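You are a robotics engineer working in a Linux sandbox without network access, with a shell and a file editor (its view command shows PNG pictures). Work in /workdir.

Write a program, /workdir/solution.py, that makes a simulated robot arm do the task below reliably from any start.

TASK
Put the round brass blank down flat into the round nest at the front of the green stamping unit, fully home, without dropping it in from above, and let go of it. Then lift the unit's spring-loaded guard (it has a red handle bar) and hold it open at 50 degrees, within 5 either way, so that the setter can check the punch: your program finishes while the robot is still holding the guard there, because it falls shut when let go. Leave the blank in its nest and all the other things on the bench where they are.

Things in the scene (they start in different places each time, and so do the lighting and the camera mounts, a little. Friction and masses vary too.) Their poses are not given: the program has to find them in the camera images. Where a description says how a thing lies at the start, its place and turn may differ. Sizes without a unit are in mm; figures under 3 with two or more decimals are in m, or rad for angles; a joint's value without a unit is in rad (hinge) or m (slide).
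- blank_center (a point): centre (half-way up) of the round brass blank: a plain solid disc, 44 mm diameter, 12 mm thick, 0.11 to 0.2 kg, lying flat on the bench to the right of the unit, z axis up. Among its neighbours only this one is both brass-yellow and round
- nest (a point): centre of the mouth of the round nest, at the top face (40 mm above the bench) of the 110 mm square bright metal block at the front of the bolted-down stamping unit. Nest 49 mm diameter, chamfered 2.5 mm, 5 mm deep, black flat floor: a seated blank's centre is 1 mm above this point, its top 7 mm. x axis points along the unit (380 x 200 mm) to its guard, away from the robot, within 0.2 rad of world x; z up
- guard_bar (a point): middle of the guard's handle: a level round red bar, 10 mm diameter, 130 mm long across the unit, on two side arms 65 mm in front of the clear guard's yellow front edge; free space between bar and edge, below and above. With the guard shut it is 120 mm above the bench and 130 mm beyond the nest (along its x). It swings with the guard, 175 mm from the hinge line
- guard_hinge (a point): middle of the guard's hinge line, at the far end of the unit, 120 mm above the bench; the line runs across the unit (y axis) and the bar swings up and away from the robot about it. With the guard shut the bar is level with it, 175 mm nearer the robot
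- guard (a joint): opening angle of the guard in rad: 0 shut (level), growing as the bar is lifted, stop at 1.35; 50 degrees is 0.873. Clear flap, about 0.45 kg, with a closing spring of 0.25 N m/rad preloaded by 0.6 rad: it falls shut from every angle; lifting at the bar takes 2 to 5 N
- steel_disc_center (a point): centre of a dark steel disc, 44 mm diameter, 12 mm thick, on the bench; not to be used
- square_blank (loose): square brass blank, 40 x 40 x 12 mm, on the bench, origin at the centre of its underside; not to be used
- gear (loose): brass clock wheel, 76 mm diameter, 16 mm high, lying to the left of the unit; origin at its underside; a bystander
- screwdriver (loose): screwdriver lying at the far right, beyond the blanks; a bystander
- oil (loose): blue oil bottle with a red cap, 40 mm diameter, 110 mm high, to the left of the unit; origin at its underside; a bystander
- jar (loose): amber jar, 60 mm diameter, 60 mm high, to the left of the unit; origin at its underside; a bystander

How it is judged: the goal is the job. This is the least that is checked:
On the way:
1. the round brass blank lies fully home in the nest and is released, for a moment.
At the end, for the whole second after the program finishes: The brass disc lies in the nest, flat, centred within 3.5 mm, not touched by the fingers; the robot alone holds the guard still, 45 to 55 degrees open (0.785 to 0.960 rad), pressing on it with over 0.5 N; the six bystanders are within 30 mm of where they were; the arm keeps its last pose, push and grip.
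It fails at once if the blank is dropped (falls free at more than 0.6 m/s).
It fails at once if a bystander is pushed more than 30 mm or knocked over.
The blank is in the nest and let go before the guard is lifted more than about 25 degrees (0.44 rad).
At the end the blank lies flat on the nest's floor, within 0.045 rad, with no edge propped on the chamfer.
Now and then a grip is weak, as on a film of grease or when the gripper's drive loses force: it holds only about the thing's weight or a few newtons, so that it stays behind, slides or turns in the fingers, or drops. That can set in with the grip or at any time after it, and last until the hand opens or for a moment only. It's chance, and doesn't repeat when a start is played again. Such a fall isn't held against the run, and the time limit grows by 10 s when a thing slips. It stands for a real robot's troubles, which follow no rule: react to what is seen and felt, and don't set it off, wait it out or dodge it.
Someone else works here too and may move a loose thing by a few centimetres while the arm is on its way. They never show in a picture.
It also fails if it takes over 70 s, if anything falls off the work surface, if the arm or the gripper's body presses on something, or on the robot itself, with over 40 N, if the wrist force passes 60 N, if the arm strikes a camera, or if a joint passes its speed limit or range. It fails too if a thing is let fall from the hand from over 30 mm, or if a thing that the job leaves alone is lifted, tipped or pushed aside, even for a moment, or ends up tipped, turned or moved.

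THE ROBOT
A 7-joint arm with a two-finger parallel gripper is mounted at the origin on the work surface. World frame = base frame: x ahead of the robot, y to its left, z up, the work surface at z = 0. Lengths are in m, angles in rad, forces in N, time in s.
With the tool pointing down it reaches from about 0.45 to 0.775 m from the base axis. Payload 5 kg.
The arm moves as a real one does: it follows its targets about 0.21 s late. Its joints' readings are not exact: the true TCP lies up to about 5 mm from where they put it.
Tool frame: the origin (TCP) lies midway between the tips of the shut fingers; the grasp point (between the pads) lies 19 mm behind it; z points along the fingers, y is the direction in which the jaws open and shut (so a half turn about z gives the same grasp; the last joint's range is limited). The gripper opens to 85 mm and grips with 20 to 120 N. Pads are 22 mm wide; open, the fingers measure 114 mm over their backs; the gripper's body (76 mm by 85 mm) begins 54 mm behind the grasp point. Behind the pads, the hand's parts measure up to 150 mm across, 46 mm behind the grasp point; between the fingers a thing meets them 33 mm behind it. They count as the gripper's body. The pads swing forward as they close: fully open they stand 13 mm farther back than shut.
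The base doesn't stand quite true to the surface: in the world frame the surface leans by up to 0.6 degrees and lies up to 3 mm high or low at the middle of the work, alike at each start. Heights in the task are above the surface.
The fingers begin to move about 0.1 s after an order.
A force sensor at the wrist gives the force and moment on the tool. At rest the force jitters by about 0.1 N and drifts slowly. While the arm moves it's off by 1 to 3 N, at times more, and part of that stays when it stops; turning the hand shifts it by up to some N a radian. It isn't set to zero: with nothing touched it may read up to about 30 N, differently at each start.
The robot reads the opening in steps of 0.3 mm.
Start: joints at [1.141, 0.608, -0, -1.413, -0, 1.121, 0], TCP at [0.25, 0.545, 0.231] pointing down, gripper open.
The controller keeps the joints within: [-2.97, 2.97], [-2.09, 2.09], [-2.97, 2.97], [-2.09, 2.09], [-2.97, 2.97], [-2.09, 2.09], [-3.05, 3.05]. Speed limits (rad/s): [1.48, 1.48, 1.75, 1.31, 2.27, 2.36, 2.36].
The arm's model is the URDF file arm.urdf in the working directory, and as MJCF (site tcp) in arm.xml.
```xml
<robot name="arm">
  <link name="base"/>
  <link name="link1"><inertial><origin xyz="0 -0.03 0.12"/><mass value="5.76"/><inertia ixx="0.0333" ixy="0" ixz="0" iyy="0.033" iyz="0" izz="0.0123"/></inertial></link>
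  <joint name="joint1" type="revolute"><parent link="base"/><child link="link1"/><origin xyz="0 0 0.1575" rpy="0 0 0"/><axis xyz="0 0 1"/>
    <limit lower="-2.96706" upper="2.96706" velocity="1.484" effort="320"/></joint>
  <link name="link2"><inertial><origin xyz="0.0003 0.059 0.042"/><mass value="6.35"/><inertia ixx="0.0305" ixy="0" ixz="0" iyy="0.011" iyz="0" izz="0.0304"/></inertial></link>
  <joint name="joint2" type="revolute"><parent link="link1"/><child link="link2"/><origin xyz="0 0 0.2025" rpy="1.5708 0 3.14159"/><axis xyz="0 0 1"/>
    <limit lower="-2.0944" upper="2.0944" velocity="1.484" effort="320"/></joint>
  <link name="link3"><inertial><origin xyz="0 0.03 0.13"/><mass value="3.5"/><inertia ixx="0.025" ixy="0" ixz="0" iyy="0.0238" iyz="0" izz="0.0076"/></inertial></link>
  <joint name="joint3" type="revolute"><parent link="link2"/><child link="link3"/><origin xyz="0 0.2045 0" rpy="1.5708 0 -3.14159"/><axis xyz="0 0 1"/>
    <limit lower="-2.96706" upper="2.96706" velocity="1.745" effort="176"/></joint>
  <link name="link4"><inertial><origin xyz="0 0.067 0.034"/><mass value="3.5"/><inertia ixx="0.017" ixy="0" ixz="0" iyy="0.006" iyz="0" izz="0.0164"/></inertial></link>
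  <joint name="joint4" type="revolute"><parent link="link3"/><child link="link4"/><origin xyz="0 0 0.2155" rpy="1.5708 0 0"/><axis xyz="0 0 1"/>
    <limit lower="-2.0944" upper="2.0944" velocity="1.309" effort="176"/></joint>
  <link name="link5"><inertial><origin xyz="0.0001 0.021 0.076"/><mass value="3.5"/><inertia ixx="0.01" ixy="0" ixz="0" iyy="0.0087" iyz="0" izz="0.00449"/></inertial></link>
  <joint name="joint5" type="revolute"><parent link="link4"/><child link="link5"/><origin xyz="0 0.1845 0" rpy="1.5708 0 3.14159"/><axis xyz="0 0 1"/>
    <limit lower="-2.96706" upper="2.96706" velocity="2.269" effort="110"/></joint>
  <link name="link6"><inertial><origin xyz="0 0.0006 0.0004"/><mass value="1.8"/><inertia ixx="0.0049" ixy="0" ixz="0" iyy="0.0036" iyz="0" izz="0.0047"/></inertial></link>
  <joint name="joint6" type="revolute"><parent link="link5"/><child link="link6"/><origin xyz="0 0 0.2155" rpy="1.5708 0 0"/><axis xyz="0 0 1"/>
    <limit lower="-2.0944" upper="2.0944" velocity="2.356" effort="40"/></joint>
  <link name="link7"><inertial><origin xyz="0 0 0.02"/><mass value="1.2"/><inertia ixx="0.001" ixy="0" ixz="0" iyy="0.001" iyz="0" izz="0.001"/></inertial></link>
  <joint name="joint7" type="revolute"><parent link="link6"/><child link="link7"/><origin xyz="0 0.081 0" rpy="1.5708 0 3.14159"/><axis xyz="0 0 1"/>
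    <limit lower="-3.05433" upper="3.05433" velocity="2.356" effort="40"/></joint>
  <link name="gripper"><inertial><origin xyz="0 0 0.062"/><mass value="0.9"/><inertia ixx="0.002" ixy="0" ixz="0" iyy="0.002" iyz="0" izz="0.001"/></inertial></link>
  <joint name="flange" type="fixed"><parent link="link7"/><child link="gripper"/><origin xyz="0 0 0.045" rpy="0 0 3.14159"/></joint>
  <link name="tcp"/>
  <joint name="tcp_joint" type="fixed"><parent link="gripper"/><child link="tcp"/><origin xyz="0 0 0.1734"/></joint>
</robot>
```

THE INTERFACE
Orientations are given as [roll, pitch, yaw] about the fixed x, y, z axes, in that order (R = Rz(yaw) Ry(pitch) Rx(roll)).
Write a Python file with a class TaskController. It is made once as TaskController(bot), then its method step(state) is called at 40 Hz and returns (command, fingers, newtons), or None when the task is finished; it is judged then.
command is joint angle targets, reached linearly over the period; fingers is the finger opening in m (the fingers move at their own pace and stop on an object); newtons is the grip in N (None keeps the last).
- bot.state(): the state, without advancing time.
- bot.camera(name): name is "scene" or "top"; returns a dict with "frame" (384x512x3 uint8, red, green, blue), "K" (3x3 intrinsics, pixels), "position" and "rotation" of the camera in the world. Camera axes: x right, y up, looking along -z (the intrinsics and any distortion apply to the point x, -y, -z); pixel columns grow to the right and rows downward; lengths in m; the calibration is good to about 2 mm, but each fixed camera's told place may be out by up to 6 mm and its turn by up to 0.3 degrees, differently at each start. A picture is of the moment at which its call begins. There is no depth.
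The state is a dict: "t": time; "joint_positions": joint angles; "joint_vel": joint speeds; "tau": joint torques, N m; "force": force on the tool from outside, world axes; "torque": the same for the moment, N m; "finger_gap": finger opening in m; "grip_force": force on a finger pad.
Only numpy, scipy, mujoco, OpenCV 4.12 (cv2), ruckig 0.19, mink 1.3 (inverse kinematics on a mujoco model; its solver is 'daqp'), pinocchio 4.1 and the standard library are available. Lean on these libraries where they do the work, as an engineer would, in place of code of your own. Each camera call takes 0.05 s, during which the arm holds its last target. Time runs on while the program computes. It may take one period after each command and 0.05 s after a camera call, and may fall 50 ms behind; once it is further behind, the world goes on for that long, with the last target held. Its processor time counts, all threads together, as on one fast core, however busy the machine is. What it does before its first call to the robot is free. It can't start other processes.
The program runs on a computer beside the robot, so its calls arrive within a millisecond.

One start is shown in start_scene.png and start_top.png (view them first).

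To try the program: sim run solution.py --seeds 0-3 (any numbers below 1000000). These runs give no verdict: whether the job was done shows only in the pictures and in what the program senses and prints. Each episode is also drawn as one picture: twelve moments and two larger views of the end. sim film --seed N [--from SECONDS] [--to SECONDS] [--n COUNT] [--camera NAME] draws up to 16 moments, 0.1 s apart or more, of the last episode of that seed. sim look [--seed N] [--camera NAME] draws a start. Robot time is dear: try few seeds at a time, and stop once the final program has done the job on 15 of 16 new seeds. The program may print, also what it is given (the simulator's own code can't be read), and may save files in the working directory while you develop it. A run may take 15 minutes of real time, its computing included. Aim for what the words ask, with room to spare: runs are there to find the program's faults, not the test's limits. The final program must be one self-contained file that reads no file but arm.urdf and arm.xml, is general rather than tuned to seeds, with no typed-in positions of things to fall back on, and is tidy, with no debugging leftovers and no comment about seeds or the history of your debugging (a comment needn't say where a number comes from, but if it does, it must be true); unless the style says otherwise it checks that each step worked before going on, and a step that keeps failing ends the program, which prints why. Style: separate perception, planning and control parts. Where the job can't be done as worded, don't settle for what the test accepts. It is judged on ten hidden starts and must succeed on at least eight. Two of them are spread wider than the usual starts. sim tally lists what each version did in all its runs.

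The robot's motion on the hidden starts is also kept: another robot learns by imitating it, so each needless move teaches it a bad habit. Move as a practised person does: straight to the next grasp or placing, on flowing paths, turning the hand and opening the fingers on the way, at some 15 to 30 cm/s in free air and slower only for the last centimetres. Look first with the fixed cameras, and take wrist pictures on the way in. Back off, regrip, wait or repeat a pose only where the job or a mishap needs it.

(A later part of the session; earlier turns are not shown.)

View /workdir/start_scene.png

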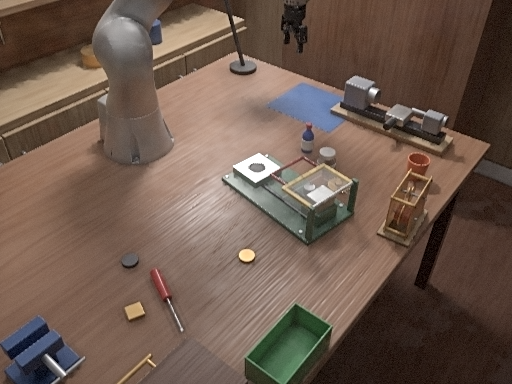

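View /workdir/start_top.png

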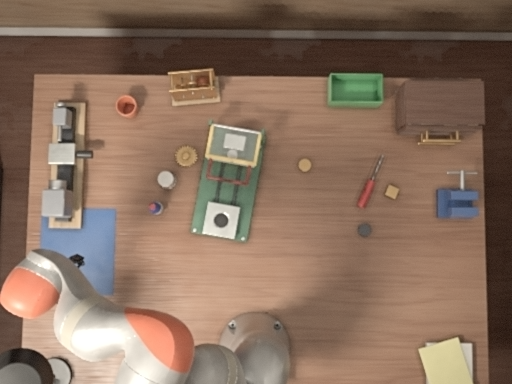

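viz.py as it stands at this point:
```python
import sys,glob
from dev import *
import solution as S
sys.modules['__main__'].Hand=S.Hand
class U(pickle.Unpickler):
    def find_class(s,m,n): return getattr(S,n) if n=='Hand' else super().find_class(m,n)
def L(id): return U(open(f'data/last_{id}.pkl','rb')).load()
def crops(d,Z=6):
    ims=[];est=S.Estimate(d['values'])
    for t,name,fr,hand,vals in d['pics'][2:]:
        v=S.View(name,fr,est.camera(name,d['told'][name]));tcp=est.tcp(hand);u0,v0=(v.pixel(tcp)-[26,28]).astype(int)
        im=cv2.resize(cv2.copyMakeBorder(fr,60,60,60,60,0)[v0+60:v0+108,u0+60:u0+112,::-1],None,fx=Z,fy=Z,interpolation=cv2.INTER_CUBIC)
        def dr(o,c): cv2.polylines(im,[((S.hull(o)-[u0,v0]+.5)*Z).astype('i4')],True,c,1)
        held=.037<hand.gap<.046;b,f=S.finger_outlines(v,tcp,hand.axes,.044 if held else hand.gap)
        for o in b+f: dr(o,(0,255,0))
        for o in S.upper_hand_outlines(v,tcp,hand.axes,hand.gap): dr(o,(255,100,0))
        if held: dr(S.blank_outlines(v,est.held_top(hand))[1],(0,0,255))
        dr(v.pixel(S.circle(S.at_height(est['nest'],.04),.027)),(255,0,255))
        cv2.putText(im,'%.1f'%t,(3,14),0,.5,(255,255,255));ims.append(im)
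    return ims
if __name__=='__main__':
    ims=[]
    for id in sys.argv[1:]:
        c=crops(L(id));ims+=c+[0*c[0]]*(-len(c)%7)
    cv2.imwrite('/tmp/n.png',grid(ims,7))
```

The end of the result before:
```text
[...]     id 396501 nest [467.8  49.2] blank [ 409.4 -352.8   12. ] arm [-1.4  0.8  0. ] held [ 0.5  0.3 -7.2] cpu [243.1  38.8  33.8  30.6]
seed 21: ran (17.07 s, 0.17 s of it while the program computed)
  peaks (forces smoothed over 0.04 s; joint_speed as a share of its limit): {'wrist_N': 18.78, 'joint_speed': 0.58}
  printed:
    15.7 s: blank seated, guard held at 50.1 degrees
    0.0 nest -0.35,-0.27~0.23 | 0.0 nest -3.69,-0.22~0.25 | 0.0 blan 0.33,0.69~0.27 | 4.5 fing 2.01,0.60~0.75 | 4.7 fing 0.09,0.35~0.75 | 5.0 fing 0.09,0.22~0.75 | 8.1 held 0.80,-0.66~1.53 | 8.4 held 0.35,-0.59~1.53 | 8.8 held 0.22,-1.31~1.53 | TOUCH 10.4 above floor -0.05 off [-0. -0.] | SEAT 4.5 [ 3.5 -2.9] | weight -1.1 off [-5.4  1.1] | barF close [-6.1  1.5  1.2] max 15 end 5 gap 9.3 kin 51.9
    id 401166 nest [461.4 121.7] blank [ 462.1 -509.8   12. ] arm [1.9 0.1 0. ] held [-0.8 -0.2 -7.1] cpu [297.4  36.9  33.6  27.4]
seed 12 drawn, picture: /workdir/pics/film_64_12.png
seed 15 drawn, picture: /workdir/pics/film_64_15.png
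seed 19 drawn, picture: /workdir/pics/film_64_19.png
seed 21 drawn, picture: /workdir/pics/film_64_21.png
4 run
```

```bash
cd /workdir && cat > an13.py <<'E'
from viz import *
np.set_printoptions(precision=1,suppress=True,linewidth=220)
for f in sorted(glob.glob('data/last_*.pkl')):
    d=L(f[10:-4]);T=d['ticks'];tc=d['touch'][-1] if d.get('touch') else None
    if tc is None: continue
    I=[i for i,k in enumerate(T) if k['t']>tc and k['opening']==0]
    if not I: continue
    i=I[0];F=np.array([k['force']-T[i]['force'] for k in T[i:]]);n=np.linalg.norm(F,axis=1);j=n.argmax()
    print(f[10:-4],'max',F[j],'at',j,'give@30',T[i+30]['give']*1e3,'F@30',F[30],'give end',T[-1]['give']*1e3,F[-1])
    if f[10:-4] in sys.argv[1:]:
        for k,ff in list(zip(T[i:],F))[:50:2]: print('   %.2f'%k['t'],k['tcp']*1e3,ff,k['give']*1e3,'%.1f %.1f'%(k['finger_gap']*1e3,k['grip_force']))
E
python an13.py 404554 396501
```

View /workdir/pics/film_64_15.png

```text
383151 max [-15.1   0.2   4. ] at 69 give@30 [ 0.1 -0.   0. ] F@30 [ 2.2  1.3 -4.9] give end [-4.1  0.7  2.1] [-4.3  0.5 -2.2]
396501 max [-41.1  10.3   0.3] at 13 give@30 [-2.6  0.6 -0.4] F@30 [-4.2  1.1 -5.6] give end [-7.   1.4  1.6] [-4.9  0.1 -2.6]
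   11.28 [604.   28.7 103.3] [0. 0. 0.] [0. 0. 0.] 39.9 0.0
   11.33 [604.2  28.7 102.7] [-0.1  0.2 -0.4] [0. 0. 0.] 39.9 0.0
   11.38 [604.4  28.7 102.4] [-0.   0.2 -0.4] [0. 0. 0.] 39.9 0.0
   11.43 [604.4  28.7 102.1] [ 0.   0.2 -0.3] [0. 0. 0.] 34.1 0.0
   11.48 [604.5  28.6 102. ] [-0.2  0.2 -0.1] [0. 0. 0.] 26.8 0.0
   11.53 [604.5  28.6 101.9] [-0.3  0.2 -0.1] [0. 0. 0.] 19.3 0.0
   11.58 [603.5  28.7 101.3] [-37.9  11.    1.3] [-2.   0.6 -0.6] 12.0 18.4
   11.63 [602.   29.  100.5] [-27.7   6.3   3.1] [-2.5  0.6 -0.7] 9.3 22.6
   11.68 [601.9  29.1 100.5] [-24.6   6.    2.4] [-2.8  0.7 -0.8] 9.3 22.3
   11.73 [601.8  29.1 100.5] [-19.    4.1   1.9] [-3.   0.7 -0.4] 9.3 21.7
   11.78 [601.7  29.1 100.6] [-13.4   2.3   1.4] [-2.9  0.6 -0.4] 9.3 21.3
   11.83 [601.6  29.2 100.8] [-9.1  0.7  0.4] [-2.8  0.6 -0.4] 9.3 21.1
   11.88 [601.5  29.2 101.2] [-6.1  0.4 -1.8] [-2.7  0.6 -0.4] 9.3 20.8
   11.93 [601.5  29.2 101.9] [-4.3  0.4 -3.8] [-2.6  0.6 -0.4] 9.3 20.6
   11.98 [601.5  29.2 103.2] [-4.3  0.7 -4.5] [-2.6  0.6 -0.4] 9.3 20.6
   12.03 [601.5  29.2 105.3] [-4.2  1.1 -5.6] [-2.6  0.6 -0.4] 9.3 20.6
   12.08 [601.6  29.1 108.2] [-5.8  1.8 -4.8] [-2.8  0.6 -0.4] 9.3 20.6
   12.13 [601.8  29.1 112. ] [-7.   1.9 -3.6] [-3.   0.7 -0.4] 9.3 20.7
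   12.18 [602.1  29.1 116.4] [-8.9  1.8 -4.9] [-3.2  0.7 -0.4] 9.3 20.7
   12.23 [602.5  29.  121.3] [-10.2   1.9  -3.8] [-3.4  0.8 -0.3] 9.3 20.8
   12.28 [603.1  29.  126.6] [-11.1   3.   -3.5] [-3.7  0.9 -0.3] 9.3 20.8
   12.33 [603.9  28.9 132.1] [-12.2   2.9  -2.6] [-4.   0.9 -0.2] 9.3 20.8
   12.38 [604.8  28.7 137.7] [-12.9   3.4  -2.1] [-4.2  1.  -0.1] 9.3 20.8
   12.43 [606.   28.6 143.4] [-12.6   3.3  -1.9] [-4.4  1.1 -0.1] 9.3 20.8
   12.48 [607.4  28.4 149.1] [-12.3   2.4  -1.3] [-4.6  1.1 -0. ] 9.3 20.7
401166 max [-14.    2.8   6.3] at 73 give@30 [-0.5  0.1 -0.1] F@30 [-2.8  1.9 -4.2] give end [-4.8  1.4  2. ] [-2.2  2.9 -3.1]
404554 max [-41.2  10.2   2.1] at 13 give@30 [-3.8  0.8 -0.8] F@30 [-3.4  0.9 -3.7] give end [-8.5  1.5  1.2] [-4.6  1.6 -0.8]
   10.47 [581.9 190.4 102.5] [0. 0. 0.] [0. 0. 0.] 39.9 0.0
   10.53 [582.1 190.4 102. ] [-0.1 -0.   0.1] [0. 0. 0.] 39.9 0.0
   10.57 [582.2 190.4 101.6] [-0.1 -0.   0.3] [0. 0. 0.] 39.9 0.0
   10.62 [582.3 190.4 101.4] [-0.1 -0.1 -0.1] [0. 0. 0.] 34.1 0.0
   10.68 [582.4 190.4 101.2] [-0.  -0.1 -0.1] [0. 0. 0.] 26.8 0.0
   10.72 [582.4 190.3 101.1] [ 0.1 -0.1 -0.1] [0. 0. 0.] 19.3 0.0
   10.78 [580.6 190.5 100.3] [-40.7  11.4   1.6] [-2.2  0.6 -0.6] 13.1 19.5
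   10.82 [579.5 190.8  99.7] [-40.4   9.7   2.8] [-2.8  0.7 -0.8] 11.0 19.6
   10.88 [579.  190.9  99.5] [-40.4   9.3   3. ] [-3.4  0.8 -1. ] 10.0 19.6
   10.93 [578.6 191.   99.4] [-31.3   6.1   2.9] [-4.   0.9 -1.2] 9.3 19.6
   10.97 [578.5 191.   99.4] [-25.2   4.4   2.5] [-4.2  0.9 -1.2] 9.3 19.6
   11.03 [578.4 191.1  99.5] [-18.4   2.8   2.1] [-4.4  0.9 -0.8] 9.3 19.5
   11.07 [578.3 191.1  99.5] [-12.7   1.4   1.6] [-4.2  0.9 -0.8] 9.3 19.5
   11.12 [578.2 191.1  99.7] [-8.4  0.5  0.5] [-4.1  0.8 -0.8] 9.3 19.5
   11.18 [578.1 191.1 100.1] [-5.2  0.3 -1.4] [-3.9  0.8 -0.8] 9.3 19.4
   11.22 [578.1 191.1 100.8] [-3.4  0.9 -3.7] [-3.8  0.8 -0.8] 9.3 19.4
   11.28 [578.1 191.1 102.1] [-3.   1.5 -3.9] [-3.8  0.8 -0.8] 9.3 19.4
   11.32 [578.1 191.1 104.2] [-4.5  1.3 -4.2] [-4.   0.9 -0.8] 9.3 19.5
   11.38 [578.2 191.  107.1] [-5.5  0.8 -4.6] [-4.1  0.9 -0.8] 9.3 19.5
   11.43 [578.4 191.  110.8] [-7.4  2.1 -3.8] [-4.3  0.9 -0.8] 9.3 19.6
   11.47 [578.7 191.  115.3] [-9.5  2.2 -3.1] [-4.6  1.  -0.8] 9.3 19.8
   11.53 [579.1 190.9 120.2] [-11.1   2.6  -2.4] [-4.9  1.1 -0.7] 9.3 19.8
   11.57 [579.7 190.8 125.5] [-12.1   3.   -1.2] [-5.2  1.2 -0.7] 9.3 19.9
   11.62 [580.5 190.7 131. ] [-12.7   2.7  -1.6] [-5.4  1.2 -0.6] 9.3 19.8
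   11.68 [581.4 190.6 136.6] [-13.    1.7  -1.1] [-5.7  1.2 -0.5] 9.3 19.8
```

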